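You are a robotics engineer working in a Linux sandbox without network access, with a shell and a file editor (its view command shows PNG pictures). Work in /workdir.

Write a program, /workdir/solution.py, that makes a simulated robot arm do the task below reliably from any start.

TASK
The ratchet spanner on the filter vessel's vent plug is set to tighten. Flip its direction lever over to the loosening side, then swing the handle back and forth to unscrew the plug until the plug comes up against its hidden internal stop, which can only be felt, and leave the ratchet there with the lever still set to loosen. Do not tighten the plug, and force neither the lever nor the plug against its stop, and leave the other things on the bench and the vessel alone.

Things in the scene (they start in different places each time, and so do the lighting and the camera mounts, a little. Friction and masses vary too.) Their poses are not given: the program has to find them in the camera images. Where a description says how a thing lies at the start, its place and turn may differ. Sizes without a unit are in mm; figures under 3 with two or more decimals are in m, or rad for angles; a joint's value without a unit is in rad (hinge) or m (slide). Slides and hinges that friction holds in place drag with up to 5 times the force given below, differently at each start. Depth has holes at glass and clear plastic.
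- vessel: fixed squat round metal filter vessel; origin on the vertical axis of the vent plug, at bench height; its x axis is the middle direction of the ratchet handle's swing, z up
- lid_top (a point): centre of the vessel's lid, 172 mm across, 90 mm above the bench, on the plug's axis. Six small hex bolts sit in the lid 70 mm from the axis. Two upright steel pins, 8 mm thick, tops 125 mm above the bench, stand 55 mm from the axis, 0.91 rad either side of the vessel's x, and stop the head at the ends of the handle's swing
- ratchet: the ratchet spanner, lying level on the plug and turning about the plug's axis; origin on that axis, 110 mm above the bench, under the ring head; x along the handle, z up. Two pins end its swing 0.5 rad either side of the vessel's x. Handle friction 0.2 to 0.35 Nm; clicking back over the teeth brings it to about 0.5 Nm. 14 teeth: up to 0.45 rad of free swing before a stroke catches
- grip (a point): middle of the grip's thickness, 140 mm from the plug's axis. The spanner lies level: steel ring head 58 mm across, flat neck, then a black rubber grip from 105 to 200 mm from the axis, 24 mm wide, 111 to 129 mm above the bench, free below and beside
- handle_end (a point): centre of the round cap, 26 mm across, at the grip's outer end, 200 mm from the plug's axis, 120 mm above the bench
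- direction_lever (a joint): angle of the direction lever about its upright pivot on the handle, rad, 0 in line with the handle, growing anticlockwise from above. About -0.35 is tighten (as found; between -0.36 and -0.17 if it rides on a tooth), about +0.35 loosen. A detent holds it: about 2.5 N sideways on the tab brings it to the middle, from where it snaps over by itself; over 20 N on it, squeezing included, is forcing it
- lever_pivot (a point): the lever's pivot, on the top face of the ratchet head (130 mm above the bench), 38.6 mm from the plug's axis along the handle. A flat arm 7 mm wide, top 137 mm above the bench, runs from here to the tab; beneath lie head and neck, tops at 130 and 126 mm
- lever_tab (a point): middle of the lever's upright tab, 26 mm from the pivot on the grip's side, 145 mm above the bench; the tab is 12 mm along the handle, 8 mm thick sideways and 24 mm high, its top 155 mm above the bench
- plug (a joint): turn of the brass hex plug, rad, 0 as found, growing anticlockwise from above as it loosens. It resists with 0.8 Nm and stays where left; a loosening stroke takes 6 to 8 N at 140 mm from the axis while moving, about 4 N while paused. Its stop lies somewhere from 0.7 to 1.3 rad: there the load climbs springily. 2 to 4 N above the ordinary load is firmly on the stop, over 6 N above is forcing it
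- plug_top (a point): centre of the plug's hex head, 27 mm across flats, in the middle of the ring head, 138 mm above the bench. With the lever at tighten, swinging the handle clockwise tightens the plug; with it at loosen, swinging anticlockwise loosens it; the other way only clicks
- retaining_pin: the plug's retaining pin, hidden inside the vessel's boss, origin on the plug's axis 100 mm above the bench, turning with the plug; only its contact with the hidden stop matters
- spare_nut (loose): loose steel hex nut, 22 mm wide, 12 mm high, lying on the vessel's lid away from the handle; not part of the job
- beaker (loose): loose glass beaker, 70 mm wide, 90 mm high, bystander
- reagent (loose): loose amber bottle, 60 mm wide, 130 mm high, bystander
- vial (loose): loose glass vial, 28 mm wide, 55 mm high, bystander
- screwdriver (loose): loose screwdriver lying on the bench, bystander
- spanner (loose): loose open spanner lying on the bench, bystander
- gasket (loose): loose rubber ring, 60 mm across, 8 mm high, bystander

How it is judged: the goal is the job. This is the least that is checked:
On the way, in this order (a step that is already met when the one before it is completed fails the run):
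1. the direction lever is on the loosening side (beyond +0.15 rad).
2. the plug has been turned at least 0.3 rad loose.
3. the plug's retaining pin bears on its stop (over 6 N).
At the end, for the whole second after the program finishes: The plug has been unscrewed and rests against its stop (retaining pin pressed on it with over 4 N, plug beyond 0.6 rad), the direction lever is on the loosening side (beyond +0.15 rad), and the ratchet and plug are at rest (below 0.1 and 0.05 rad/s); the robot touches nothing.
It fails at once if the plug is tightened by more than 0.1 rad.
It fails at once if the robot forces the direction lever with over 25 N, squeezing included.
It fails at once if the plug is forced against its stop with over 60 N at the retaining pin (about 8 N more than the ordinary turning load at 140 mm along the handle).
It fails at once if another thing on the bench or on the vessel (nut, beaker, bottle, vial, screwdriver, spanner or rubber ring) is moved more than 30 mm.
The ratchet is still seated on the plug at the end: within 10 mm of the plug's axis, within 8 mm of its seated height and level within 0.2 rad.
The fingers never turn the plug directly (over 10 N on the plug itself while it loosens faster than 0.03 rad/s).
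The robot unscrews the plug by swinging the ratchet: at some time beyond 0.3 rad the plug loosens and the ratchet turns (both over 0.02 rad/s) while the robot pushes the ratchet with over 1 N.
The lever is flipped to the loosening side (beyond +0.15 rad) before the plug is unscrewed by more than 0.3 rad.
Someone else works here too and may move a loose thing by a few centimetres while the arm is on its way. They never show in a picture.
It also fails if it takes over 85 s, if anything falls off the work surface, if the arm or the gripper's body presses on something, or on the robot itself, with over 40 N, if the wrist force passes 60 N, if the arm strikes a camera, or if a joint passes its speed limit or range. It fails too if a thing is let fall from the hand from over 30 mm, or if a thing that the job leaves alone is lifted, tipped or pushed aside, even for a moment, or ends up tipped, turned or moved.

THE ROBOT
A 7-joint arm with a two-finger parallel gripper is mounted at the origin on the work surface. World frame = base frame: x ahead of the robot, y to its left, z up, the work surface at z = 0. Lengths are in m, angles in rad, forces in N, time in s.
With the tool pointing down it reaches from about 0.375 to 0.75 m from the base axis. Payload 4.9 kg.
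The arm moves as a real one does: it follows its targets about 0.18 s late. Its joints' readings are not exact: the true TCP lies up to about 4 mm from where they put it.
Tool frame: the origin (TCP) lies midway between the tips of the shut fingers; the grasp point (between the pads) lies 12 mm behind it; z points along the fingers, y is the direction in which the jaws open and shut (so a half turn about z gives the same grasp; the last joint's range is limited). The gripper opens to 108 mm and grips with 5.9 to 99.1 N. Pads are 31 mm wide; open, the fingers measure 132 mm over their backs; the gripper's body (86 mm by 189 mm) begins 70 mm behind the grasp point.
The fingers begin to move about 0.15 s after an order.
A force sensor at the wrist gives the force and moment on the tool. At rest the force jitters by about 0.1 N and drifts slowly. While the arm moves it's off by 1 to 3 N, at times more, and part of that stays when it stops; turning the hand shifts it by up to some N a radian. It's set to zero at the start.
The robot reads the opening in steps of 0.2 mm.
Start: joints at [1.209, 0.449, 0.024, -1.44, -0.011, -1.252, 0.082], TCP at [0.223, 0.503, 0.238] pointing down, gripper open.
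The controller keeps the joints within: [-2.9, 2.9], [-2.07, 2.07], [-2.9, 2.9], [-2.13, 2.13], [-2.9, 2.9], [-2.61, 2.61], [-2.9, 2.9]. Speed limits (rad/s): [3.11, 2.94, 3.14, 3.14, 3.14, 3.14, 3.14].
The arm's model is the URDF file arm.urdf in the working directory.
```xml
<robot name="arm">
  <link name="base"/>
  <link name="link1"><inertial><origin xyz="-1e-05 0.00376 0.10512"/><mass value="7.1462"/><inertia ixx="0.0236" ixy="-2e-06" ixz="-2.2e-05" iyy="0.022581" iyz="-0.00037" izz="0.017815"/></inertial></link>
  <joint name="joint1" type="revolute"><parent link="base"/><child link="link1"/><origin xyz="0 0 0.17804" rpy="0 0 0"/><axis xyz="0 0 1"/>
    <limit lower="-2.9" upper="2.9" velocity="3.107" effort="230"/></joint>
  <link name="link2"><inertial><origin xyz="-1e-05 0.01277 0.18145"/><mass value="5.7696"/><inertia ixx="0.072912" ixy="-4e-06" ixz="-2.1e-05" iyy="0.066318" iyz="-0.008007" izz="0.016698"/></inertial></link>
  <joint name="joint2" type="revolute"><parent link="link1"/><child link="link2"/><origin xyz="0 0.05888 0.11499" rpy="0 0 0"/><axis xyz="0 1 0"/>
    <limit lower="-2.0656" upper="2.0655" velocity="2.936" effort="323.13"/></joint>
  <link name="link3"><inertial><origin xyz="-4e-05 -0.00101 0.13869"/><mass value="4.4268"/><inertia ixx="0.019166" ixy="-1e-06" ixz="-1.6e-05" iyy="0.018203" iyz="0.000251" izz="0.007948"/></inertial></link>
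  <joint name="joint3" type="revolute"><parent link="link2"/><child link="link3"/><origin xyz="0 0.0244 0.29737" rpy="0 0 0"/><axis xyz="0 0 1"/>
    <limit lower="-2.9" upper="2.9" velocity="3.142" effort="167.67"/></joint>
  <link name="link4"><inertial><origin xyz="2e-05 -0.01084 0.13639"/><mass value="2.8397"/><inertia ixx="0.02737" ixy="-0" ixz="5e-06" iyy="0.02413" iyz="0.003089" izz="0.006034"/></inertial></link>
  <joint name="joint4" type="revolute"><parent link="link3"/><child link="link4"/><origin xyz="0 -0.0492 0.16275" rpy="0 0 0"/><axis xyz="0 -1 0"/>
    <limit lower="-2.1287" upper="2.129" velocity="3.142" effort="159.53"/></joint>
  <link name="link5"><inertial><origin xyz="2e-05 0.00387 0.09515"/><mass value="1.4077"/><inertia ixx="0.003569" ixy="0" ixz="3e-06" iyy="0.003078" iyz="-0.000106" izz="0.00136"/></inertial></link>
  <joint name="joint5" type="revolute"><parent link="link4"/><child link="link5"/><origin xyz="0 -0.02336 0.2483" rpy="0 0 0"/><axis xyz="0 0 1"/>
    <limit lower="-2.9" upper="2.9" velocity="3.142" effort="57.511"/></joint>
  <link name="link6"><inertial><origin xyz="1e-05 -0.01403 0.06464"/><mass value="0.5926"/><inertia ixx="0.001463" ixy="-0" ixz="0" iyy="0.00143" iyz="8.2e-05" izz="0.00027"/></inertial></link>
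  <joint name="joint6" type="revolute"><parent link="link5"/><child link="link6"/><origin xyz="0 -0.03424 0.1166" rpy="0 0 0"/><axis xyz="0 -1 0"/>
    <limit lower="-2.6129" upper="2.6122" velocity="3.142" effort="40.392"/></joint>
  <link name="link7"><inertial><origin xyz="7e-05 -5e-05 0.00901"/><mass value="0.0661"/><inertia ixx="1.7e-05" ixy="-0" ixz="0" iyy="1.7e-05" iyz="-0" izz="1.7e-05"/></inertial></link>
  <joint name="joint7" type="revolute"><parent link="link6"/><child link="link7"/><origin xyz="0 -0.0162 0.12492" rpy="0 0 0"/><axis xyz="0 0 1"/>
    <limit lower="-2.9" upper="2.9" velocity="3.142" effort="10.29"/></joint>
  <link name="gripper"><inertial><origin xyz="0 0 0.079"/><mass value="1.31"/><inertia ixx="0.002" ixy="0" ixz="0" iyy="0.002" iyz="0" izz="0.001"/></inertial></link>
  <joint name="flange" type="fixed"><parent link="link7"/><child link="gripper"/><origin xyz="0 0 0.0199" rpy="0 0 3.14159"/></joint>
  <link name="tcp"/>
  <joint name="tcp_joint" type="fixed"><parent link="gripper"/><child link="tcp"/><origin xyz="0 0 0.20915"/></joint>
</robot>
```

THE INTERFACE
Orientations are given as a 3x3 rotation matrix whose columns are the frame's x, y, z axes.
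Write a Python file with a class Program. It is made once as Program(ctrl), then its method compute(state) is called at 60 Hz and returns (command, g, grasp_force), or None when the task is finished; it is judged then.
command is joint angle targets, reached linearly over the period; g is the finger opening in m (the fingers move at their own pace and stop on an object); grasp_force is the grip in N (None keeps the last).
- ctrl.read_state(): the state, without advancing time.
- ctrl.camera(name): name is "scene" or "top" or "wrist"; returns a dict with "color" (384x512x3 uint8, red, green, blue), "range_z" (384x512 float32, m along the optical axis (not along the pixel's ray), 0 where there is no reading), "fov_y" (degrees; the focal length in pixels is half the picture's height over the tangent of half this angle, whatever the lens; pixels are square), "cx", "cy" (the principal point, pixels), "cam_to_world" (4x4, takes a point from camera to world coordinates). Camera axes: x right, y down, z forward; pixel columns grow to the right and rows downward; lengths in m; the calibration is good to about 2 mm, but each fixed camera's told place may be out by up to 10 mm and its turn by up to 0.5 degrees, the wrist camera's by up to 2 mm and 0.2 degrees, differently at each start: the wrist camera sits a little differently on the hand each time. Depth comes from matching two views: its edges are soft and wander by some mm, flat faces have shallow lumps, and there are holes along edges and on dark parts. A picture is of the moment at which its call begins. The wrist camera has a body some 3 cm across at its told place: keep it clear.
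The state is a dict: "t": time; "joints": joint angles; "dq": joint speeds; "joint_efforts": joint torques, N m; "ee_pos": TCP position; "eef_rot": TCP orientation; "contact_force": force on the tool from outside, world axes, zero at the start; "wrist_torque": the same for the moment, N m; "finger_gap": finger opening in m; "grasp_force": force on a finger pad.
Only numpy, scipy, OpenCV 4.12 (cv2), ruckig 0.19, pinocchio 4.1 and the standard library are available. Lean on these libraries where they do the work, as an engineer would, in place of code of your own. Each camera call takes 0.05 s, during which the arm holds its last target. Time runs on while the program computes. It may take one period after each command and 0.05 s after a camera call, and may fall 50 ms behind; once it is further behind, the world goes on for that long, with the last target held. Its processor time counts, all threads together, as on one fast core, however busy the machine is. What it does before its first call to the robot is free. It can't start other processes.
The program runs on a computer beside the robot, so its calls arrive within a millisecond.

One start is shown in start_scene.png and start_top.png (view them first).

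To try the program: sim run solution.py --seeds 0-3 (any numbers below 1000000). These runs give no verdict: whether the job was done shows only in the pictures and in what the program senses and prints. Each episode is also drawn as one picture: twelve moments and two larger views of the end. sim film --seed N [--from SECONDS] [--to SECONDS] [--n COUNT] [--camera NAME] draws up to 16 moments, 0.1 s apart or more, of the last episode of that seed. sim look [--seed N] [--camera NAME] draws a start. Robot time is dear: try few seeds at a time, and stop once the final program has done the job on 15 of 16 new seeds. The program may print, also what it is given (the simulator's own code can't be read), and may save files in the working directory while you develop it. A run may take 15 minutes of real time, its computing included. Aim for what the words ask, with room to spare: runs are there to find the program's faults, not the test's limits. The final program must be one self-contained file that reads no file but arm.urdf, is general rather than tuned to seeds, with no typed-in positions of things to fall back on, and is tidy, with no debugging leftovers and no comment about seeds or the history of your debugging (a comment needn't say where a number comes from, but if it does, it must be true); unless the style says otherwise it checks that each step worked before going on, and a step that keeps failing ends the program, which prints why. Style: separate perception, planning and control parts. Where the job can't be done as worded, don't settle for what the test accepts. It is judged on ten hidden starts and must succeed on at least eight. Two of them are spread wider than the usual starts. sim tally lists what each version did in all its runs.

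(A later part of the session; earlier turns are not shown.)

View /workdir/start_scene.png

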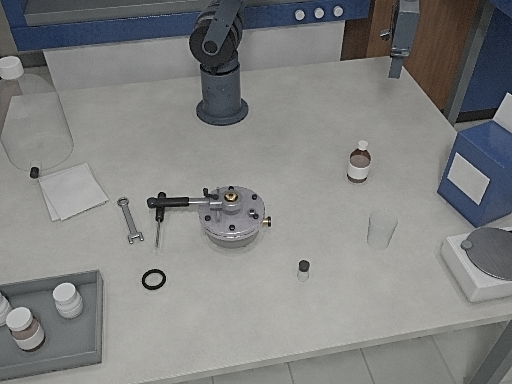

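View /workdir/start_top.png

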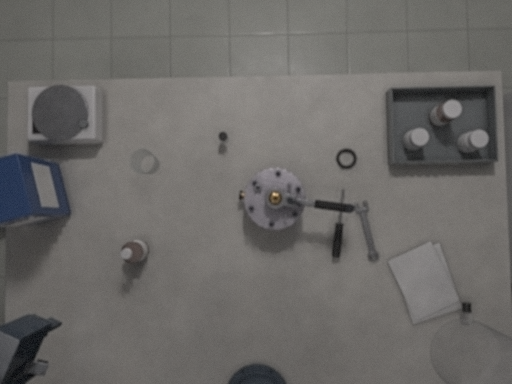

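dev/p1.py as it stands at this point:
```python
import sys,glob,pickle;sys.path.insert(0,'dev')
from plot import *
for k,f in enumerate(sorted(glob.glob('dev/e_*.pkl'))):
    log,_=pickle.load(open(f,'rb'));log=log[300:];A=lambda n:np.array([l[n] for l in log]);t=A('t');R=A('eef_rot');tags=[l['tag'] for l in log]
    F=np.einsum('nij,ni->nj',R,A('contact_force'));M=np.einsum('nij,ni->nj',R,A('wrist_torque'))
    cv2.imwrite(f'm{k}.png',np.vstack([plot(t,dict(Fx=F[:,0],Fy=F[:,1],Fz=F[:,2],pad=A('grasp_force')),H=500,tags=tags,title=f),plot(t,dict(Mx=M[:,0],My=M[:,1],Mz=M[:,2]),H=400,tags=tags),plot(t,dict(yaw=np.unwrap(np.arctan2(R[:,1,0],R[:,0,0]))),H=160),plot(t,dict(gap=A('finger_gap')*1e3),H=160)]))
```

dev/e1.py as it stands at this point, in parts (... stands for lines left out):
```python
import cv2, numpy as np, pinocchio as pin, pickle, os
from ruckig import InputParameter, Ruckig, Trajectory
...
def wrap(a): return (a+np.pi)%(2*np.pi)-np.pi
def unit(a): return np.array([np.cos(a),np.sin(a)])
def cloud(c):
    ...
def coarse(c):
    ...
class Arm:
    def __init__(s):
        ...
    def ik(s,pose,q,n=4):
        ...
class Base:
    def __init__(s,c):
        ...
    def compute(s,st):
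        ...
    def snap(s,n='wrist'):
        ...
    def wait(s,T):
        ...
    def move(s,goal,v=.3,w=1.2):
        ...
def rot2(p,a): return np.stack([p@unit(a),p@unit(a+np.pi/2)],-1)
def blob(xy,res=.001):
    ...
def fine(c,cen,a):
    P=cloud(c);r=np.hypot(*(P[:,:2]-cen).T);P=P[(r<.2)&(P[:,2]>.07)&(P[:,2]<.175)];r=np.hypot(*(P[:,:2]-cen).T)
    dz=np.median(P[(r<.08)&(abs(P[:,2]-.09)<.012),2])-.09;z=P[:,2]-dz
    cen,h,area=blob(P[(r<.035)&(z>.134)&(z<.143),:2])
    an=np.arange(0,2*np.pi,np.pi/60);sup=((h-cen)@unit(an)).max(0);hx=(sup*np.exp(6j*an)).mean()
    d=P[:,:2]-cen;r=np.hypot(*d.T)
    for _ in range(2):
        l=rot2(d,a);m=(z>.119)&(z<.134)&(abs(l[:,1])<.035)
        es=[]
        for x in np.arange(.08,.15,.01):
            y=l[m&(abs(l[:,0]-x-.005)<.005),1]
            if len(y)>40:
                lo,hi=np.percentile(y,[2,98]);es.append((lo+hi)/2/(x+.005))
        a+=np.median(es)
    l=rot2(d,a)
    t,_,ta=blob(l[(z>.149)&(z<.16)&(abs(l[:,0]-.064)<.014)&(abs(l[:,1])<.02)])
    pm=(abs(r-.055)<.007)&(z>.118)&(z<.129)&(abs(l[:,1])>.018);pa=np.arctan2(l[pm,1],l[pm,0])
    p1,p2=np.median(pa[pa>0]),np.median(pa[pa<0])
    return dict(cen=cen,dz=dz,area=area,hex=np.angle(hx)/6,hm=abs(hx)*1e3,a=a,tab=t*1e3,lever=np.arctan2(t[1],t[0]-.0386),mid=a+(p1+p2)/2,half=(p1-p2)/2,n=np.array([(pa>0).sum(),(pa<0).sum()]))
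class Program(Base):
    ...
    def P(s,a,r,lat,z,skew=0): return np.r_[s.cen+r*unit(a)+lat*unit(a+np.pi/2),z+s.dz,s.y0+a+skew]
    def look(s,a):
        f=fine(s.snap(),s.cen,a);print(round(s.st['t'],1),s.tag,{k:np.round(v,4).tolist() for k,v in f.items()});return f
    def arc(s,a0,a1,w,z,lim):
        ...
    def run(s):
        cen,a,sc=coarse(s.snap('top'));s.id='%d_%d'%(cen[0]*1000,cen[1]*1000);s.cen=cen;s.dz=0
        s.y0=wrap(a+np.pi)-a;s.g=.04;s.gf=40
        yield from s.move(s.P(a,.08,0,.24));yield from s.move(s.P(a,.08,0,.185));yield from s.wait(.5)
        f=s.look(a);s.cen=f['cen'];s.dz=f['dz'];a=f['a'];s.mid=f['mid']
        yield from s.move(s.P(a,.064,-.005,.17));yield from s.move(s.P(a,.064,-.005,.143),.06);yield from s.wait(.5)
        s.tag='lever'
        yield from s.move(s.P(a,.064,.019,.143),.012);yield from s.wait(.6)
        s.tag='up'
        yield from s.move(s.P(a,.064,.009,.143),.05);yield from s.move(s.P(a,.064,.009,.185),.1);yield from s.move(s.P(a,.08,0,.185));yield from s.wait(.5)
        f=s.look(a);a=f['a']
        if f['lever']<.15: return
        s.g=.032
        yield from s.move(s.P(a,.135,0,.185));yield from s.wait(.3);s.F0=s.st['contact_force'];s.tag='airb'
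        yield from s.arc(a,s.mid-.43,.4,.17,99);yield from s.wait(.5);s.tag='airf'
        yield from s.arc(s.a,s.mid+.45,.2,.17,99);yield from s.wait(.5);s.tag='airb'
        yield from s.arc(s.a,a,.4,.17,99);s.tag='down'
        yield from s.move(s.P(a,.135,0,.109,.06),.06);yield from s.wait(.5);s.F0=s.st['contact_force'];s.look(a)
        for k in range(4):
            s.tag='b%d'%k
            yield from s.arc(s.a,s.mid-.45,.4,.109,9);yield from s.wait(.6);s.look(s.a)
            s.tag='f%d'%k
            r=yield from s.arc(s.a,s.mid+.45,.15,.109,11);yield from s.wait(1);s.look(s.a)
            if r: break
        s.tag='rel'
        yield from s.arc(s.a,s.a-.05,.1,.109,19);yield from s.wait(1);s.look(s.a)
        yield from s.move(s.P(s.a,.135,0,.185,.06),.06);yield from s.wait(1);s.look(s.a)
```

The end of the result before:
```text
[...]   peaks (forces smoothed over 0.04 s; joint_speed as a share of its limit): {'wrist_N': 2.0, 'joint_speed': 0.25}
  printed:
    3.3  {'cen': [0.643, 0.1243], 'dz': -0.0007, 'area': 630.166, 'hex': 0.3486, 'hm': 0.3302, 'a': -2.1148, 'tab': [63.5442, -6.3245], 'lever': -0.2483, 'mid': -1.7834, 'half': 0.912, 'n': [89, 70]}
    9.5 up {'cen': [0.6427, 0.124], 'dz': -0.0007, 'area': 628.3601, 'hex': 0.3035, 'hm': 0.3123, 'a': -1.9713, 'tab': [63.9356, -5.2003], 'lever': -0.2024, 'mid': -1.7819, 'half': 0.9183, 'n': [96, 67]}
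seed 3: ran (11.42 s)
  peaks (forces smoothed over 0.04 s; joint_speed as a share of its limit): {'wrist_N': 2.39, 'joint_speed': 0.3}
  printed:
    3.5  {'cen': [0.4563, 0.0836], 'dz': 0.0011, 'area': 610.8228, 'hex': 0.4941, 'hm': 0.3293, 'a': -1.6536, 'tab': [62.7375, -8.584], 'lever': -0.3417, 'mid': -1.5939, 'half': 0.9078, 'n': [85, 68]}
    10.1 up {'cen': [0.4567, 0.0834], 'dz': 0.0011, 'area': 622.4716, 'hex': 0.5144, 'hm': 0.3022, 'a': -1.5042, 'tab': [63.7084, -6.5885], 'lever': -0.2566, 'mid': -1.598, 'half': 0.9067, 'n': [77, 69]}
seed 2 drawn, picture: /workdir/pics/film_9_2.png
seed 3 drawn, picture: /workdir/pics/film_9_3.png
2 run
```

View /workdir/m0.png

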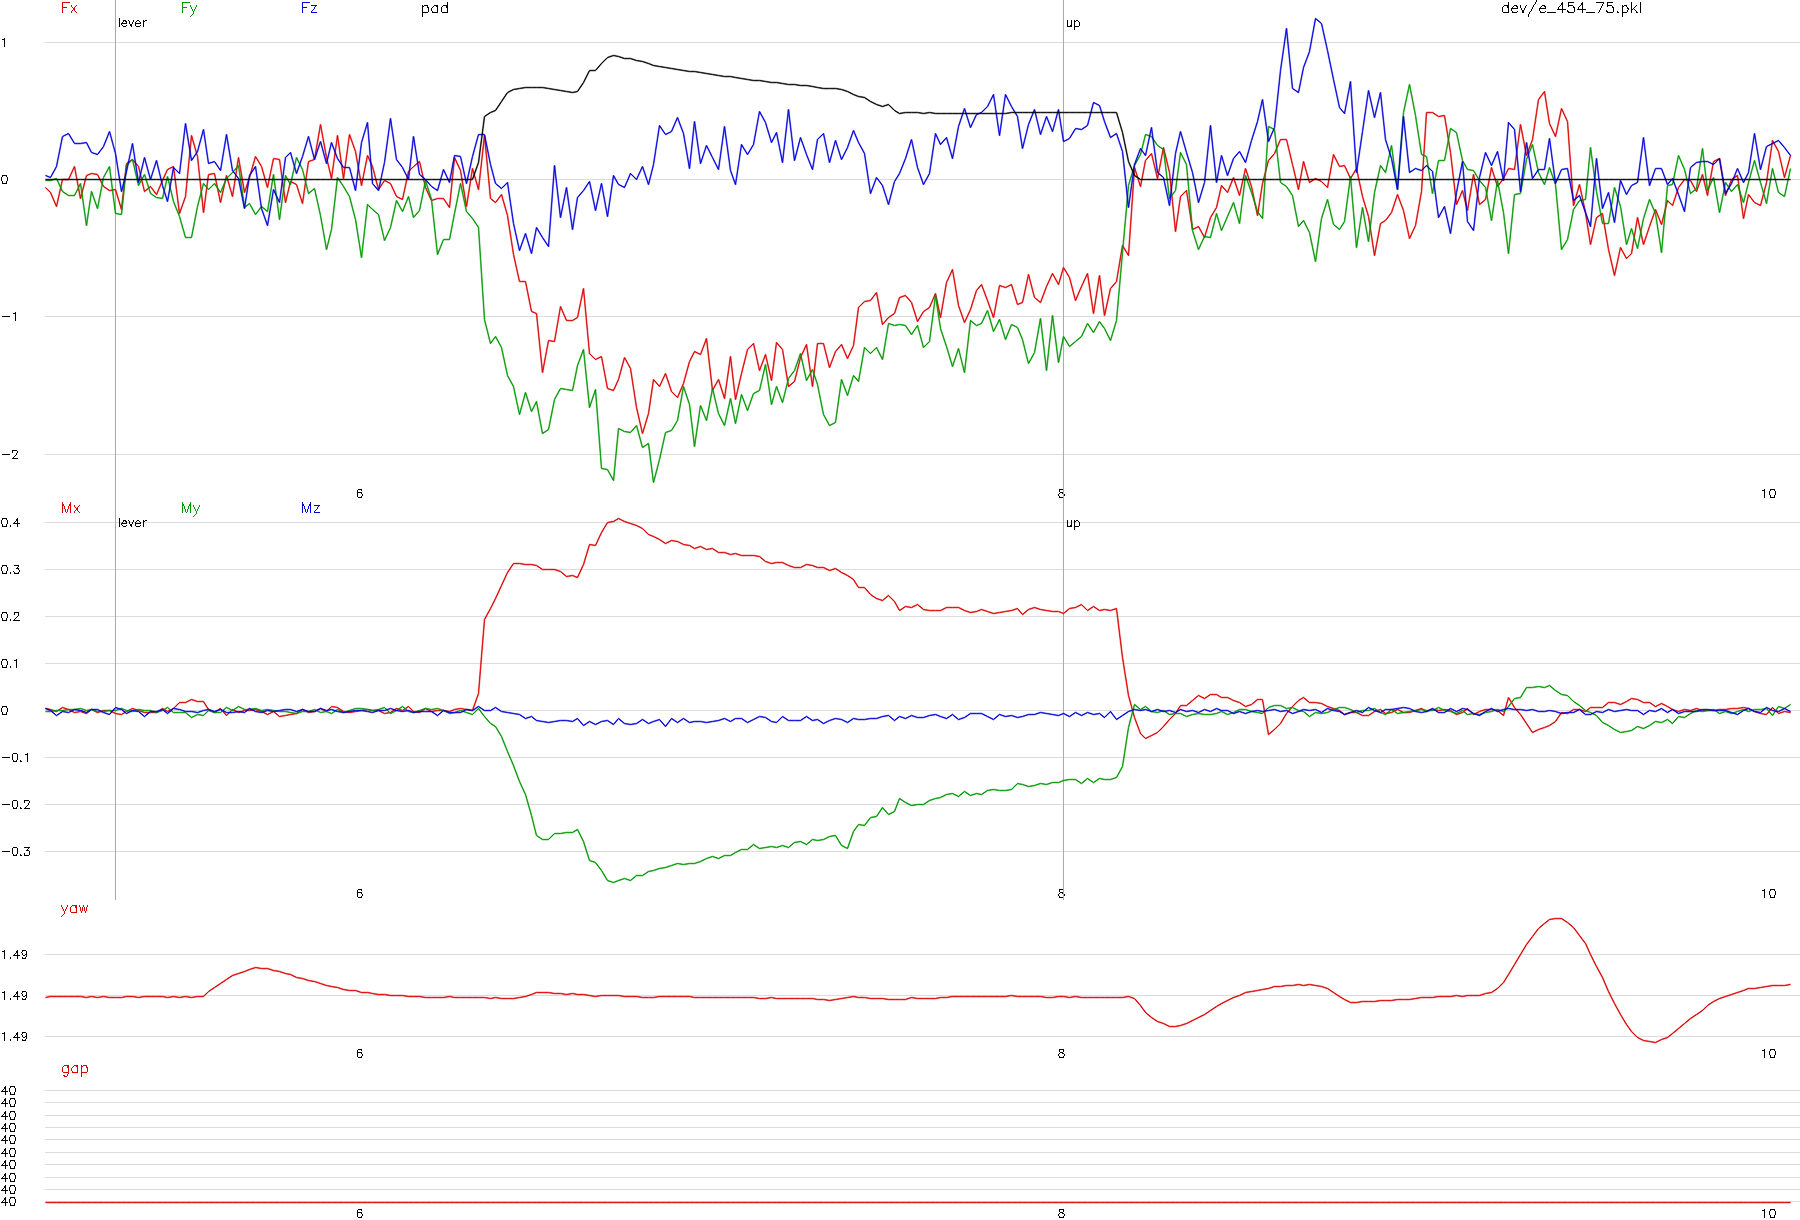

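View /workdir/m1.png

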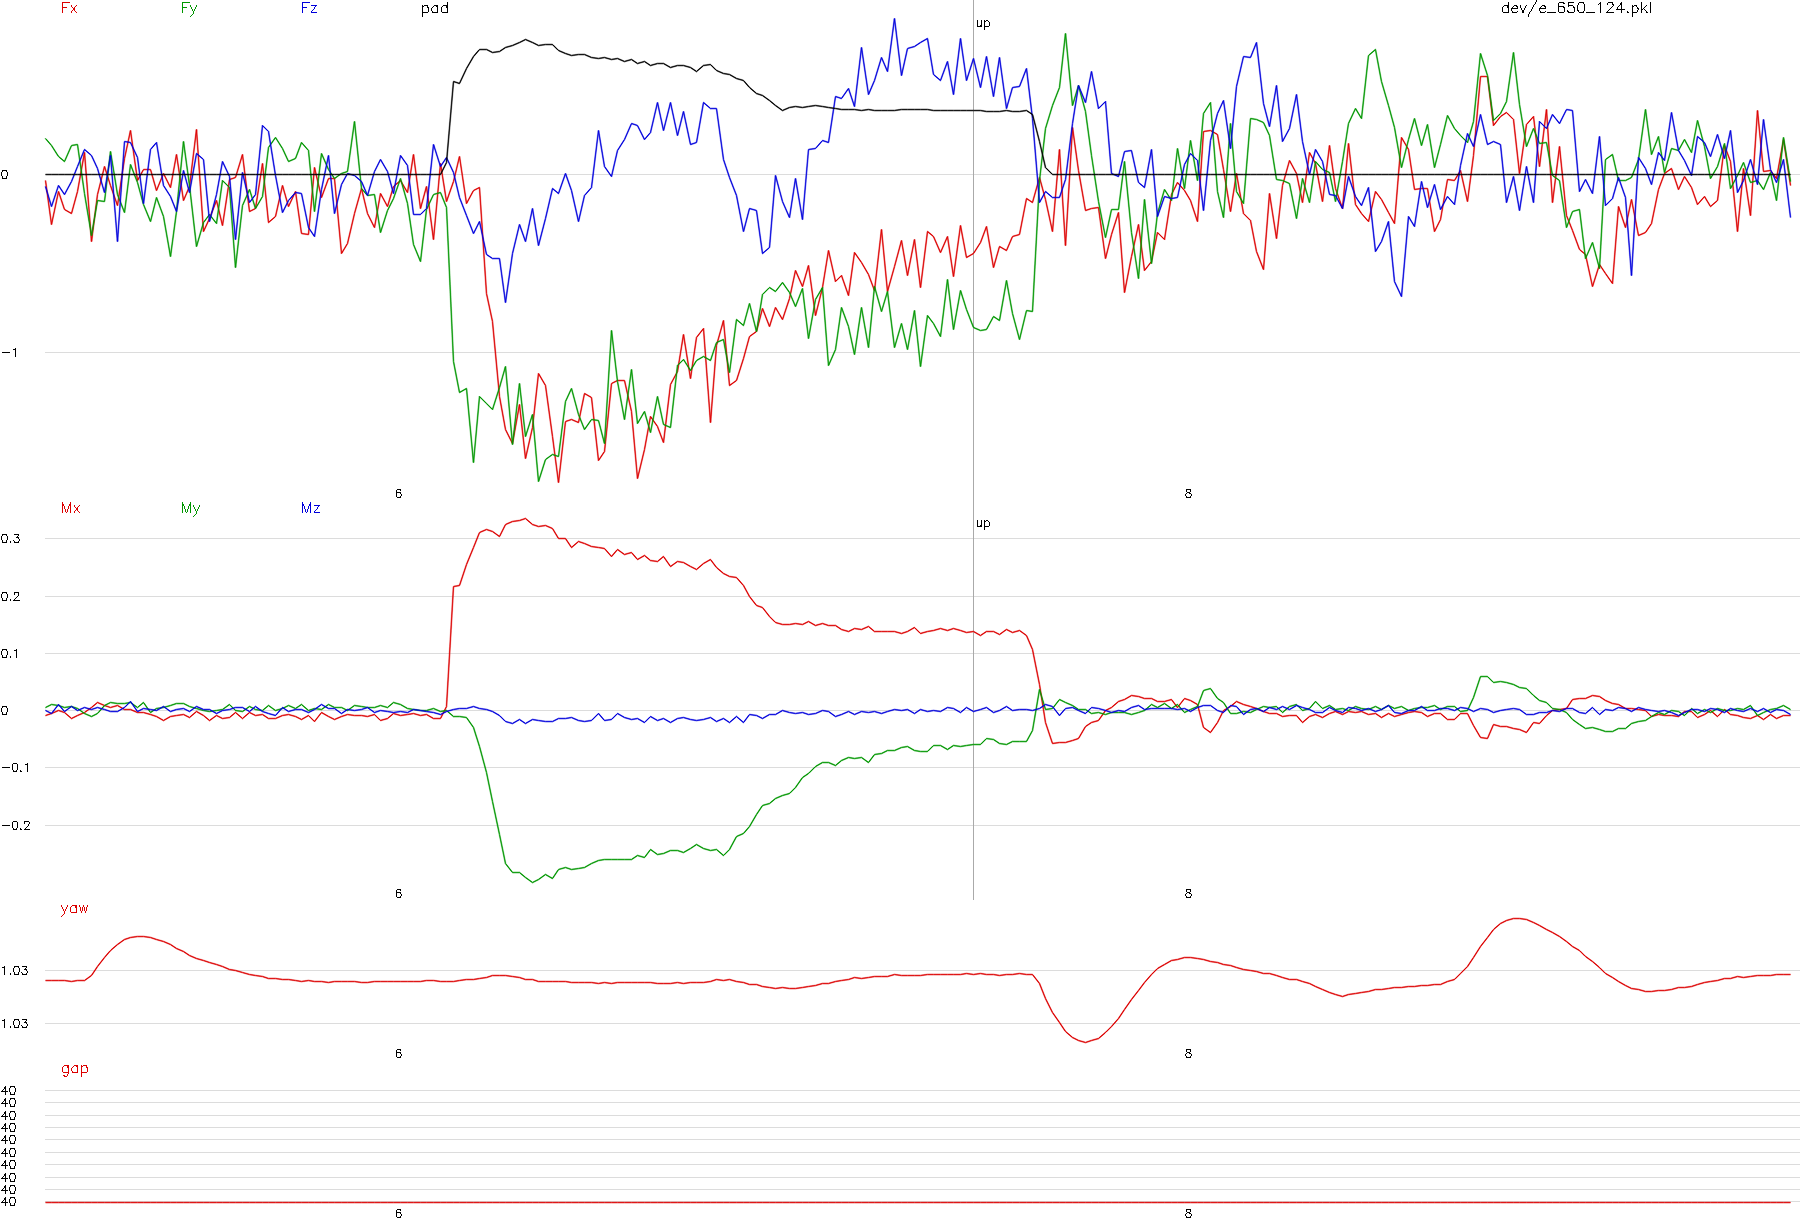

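```bash
cd /workdir; rm dev/e_*.pkl; python - <<'E'
s=open('dev/e1.py').read()
i=s.index("        yield from s.move(s.P(a,.064,-.005,.17))");j=s.index("        f=s.look(a);a=f['a']")
s=s[:i]+'''        def LP(psi,z):
            return np.r_[s.cen+.068*unit(psi)+.02*unit(psi+.15+np.pi/2),z+s.dz,s.y0+psi+.15]
        psi=a-.33
        yield from s.move(LP(psi,.17));yield from s.move(LP(psi,.143),.06);yield from s.wait(.3)
        s.tag='lever';hit=False;free=0
        while psi<s.mid+.5:
            psi+=.3*DT;s.pose=LP(psi,.143);yield
            F=2*s.st['grasp_force'];hit|=F>.8;free=free+1 if hit and F<.2 else 0
            if F>7 or free>3: break
        print('lever end',psi-s.mid,F,free)
        s.tag='up'
        yield from s.move(LP(psi-.1,.143),.05);yield from s.move(LP(psi-.1,.185),.1);a=psi;yield from s.move(s.P(a,.08,0,.185));yield from s.wait(.5)
'''+s[j:]
i=s.index(";s.tag='airb'");j=s.index("        yield from s.move(s.P(a,.135,0,.109")
s=s[:i]+";s.tag='down'\n"+s[j:]
s=s.replace("s.look(a)\n        for k","s.look(a);s.a=a\n        for k").replace("p1,p2=np.median(pa[pa>0]),np.median(pa[pa<0])","p1,p2=np.median(pa[pa>0]),np.median(pa[pa<0])")
s=s.replace("f=fine(s.snap(),s.cen,a);print","""c=s.snap()
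        try: f=fine(c,s.cen,a)
        except Exception as e: print(e);return
        print""")
open('dev/e1.py','w').write(s)
E
sim run dev/e1.py --seeds 2-3; python dev/p1.py
```

View /workdir/m0.png

View /workdir/m1.png

```text
seed 2: ran (37.95 s)
  peaks (forces smoothed over 0.04 s; joint_speed as a share of its limit): {'wrist_N': 15.52, 'joint_speed': 0.25}
  printed:
    3.3  {'cen': [0.643, 0.1243], 'dz': -0.0007, 'area': 630.166, 'hex': 0.3486, 'hm': 0.3302, 'a': -2.1148, 'tab': [63.5442, -6.3245], 'lever': -0.2483, 'mid': -1.7834, 'half': 0.912, 'n': [89, 70]}
    lever end 0.50366867156862 0.2864754522306612 0
    11.1 up {'cen': [0.644, 0.1248], 'dz': -0.0007, 'area': 626.1275, 'hex': 0.3186, 'hm': 0.3164, 'a': -1.2795, 'tab': [61.9698, 8.4537], 'lever': 0.3471, 'mid': -1.7802, 'half': 0.9151, 'n': [82, 72]}
    14.2 down {'cen': [0.6467, 0.1168], 'dz': -0.0006, 'area': 204.5251, 'hex': 0.3434, 'hm': 0.237, 'a': -1.285, 'tab': [55.0256, 8.8686], 'lever': 0.4951, 'mid': -1.8222, 'half': 1.0113, 'n': [67, 225]}
    17.2 b0 {'cen': [0.6378, 0.1171], 'dz': -0.0006, 'area': 208.0486, 'hex': 0.3998, 'hm': 0.2295, 'a': -2.2012, 'tab': [55.1601, 8.8665], 'lever': 0.4916, 'mid': -1.7487, 'half': 1.0235, 'n': [289, 70]}
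    24.3 f0 {'cen': [0.6461, 0.1169], 'dz': -0.0006, 'area': 221.8604, 'hex': 0.1044, 'hm': 0.1797, 'a': -1.3597, 'tab': [55.0654, 7.8471], 'lever': 0.4447, 'mid': -1.8167, 'half': 1.0057, 'n': [72, 215]}
    27.2 b1 {'cen': [0.6384, 0.1174], 'dz': -0.0006, 'area': 233.219, 'hex': 0.1798, 'hm': 0.066, 'a': -2.2045, 'tab': [56.26, 5.271], 'lever': 0.2901, 'mid': -1.7534, 'half': 1.0154, 'n': [294, 86]}
    limit 0.1924999999999999
    32.5 f1 {'cen': [0.644, 0.1165], 'dz': -0.0005, 'area': 224.3149, 'hex': 0.09, 'hm': 0.243, 'a': -1.6099, 'tab': [55.606, 7.2849], 'lever': 0.4047, 'mid': -1.7987, 'half': 1.0171, 'n': [133, 210]}
    34.0 rel {'cen': [0.6436, 0.116], 'dz': -0.0005, 'area': 204.5006, 'hex': 0.0714, 'hm': 0.207, 'a': -1.6678, 'tab': [55.2121, 8.0195], 'lever': 0.4498, 'mid': -1.7977, 'half': 1.0265, 'n': [125, 193]}
    36.6 rel {'cen': [0.6439, 0.1248], 'dz': -0.0006, 'area': 658.3511, 'hex': 0.1204, 'hm': 0.3223, 'a': -1.764, 'tab': [63.4713, 9.0339], 'lever': 0.3484, 'mid': -1.7846, 'half': 0.8987, 'n': [94, 63]}
seed 3: ran (37.57 s)
  peaks (forces smoothed over 0.04 s; joint_speed as a share of its limit): {'wrist_N': 16.32, 'joint_speed': 0.3}
  printed:
    3.5  {'cen': [0.4563, 0.0836], 'dz': 0.0011, 'area': 610.8228, 'hex': 0.4941, 'hm': 0.3293, 'a': -1.6536, 'tab': [62.7375, -8.584], 'lever': -0.3417, 'mid': -1.5939, 'half': 0.9078, 'n': [85, 68]}
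    lever end 0.5002778506640972 0.044999452074989676 2
    10.4 up {'cen': [0.4562, 0.0839], 'dz': 0.001, 'area': 615.8113, 'hex': 0.4957, 'hm': 0.2736, 'a': -1.0932, 'tab': [62.4419, 8.6383], 'lever': 0.3476, 'mid': -1.5974, 'half': 0.913, 'n': [68, 62]}
    13.5 down {'cen': [0.4603, 0.0762], 'dz': 0.0008, 'area': 215.2437, 'hex': 0.5072, 'hm': 0.2573, 'a': -1.0913, 'tab': [54.7616, 8.6958], 'lever': 0.4936, 'mid': -1.6319, 'half': 1.0037, 'n': [66, 208]}
    16.5 b0 {'cen': [0.4528, 0.0756], 'dz': 0.0009, 'area': 225.9518, 'hex': -0.5097, 'hm': 0.2489, 'a': -2.0118, 'tab': [55.136, 8.5096], 'lever': 0.4753, 'mid': -1.558, 'half': 1.0144, 'n': [282, 63]}
    23.6 f0 {'cen': [0.46, 0.0763], 'dz': 0.0008, 'area': 228.1673, 'hex': 0.3349, 'hm': 0.16, 'a': -1.1694, 'tab': [55.1473, 7.9074], 'lever': 0.4458, 'mid': -1.6259, 'half': 1.0061, 'n': [80, 227]}
    26.4 b1 {'cen': [0.4533, 0.0757], 'dz': 0.0009, 'area': 233.3977, 'hex': 0.3576, 'hm': 0.0404, 'a': -2.018, 'tab': [56.1085, 4.8664], 'lever': 0.2711, 'mid': -1.5652, 'half': 1.017, 'n': [270, 75]}
    limit 0.24249999999999994
    32.1 f1 {'cen': [0.4583, 0.0755], 'dz': 0.0009, 'area': 227.1116, 'hex': 0.3176, 'hm': 0.2214, 'a': -1.3693, 'tab': [55.1977, 7.063], 'lever': 0.4023, 'mid': -1.6101, 'half': 1.0178, 'n': [110, 201]}
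    33.7 rel {'cen': [0.4582, 0.0754], 'dz': 0.0008, 'area': 229.3563, 'hex': 0.2979, 'hm': 0.2598, 'a': -1.4174, 'tab': [55.1194, 7.7123], 'lever': 0.4368, 'mid': -1.6126, 'half': 1.0208, 'n': [112, 199]}
    36.2 rel {'cen': [0.4564, 0.0835], 'dz': 0.0011, 'area': 635.3015, 'hex': 0.3792, 'hm': 0.347, 'a': -1.5263, 'tab': [62.7533, 8.8923], 'lever': 0.3528, 'mid': -1.5981, 'half': 0.9001, 'n': [94, 76]}
seed 2 drawn, picture: /workdir/pics/film_11_2.png
seed 3 drawn, picture: /workdir/pics/film_11_3.png
2 run
```

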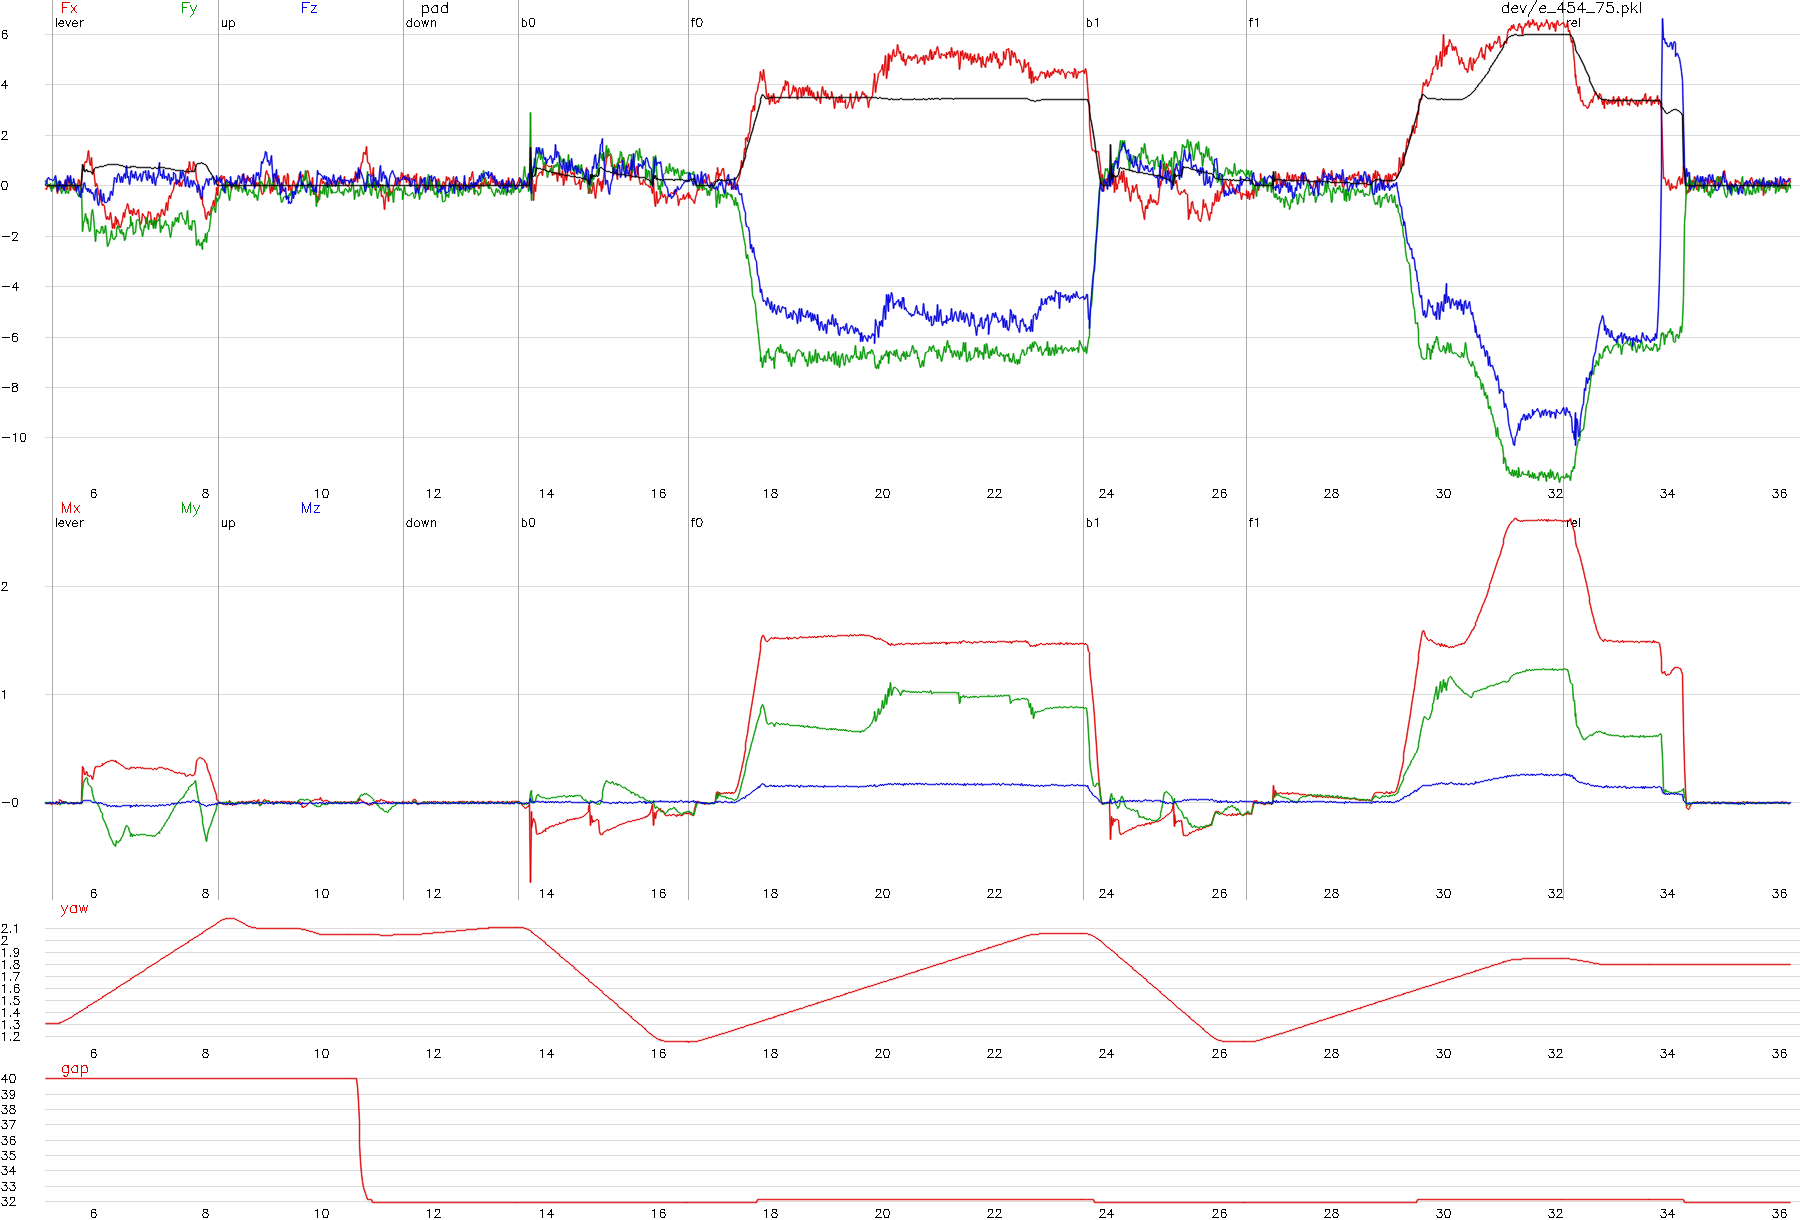

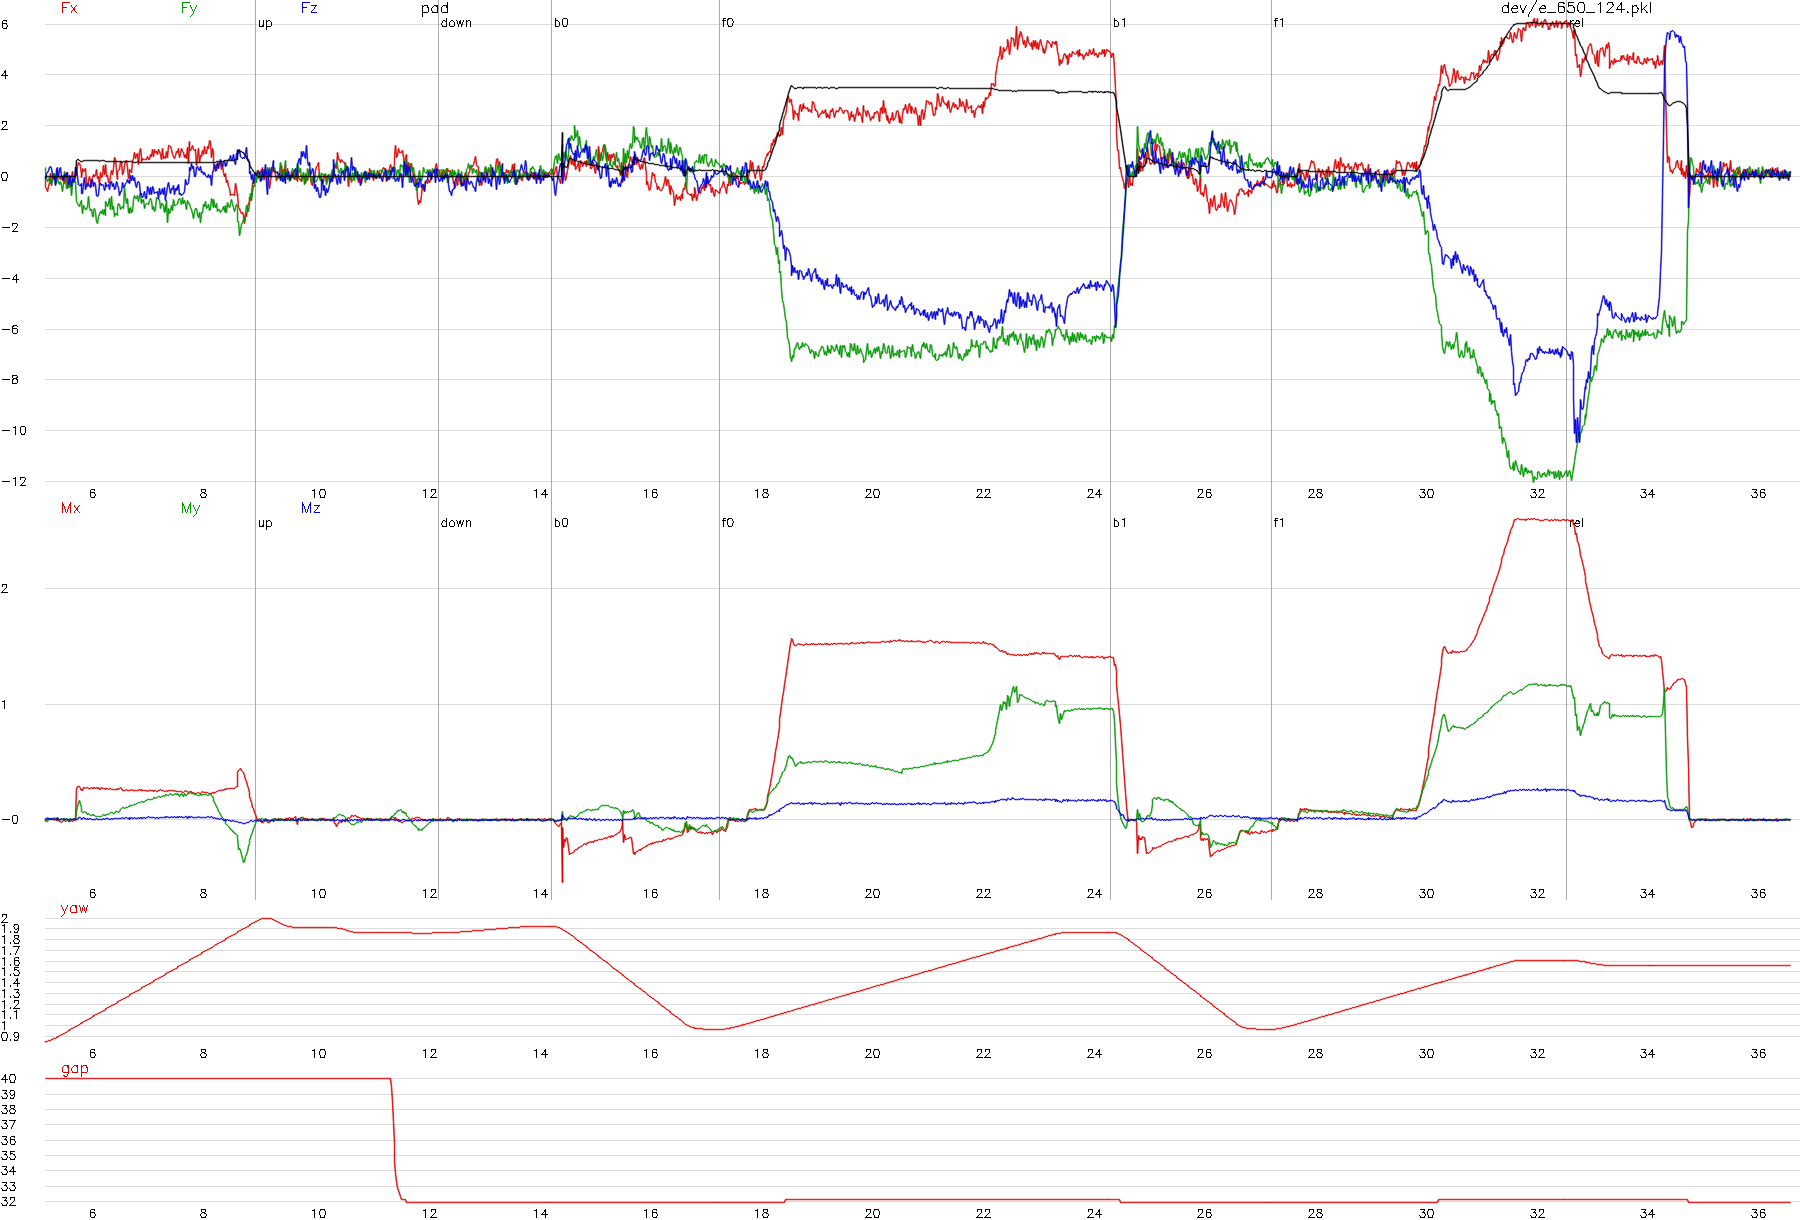

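```bash
cd /workdir; for s in $(seq 10 39); do sim look --seed $s --camera top; done | awk '{print $2}' > l.txt; python -c "
import cv2,numpy as np
im=[cv2.imread(f.strip())[70:330,100:420] for f in open('l.txt')]
for k,i in enumerate(im): cv2.putText(i,str(k+10),(5,250),0,.7,(0,0,255),2)
cv2.imwrite('m.png',np.vstack([np.hstack(im[i:i+6]) for i in range(0,30,6)]))"
```

View /workdir/m.png

View /workdir/pics/film_11_3.png

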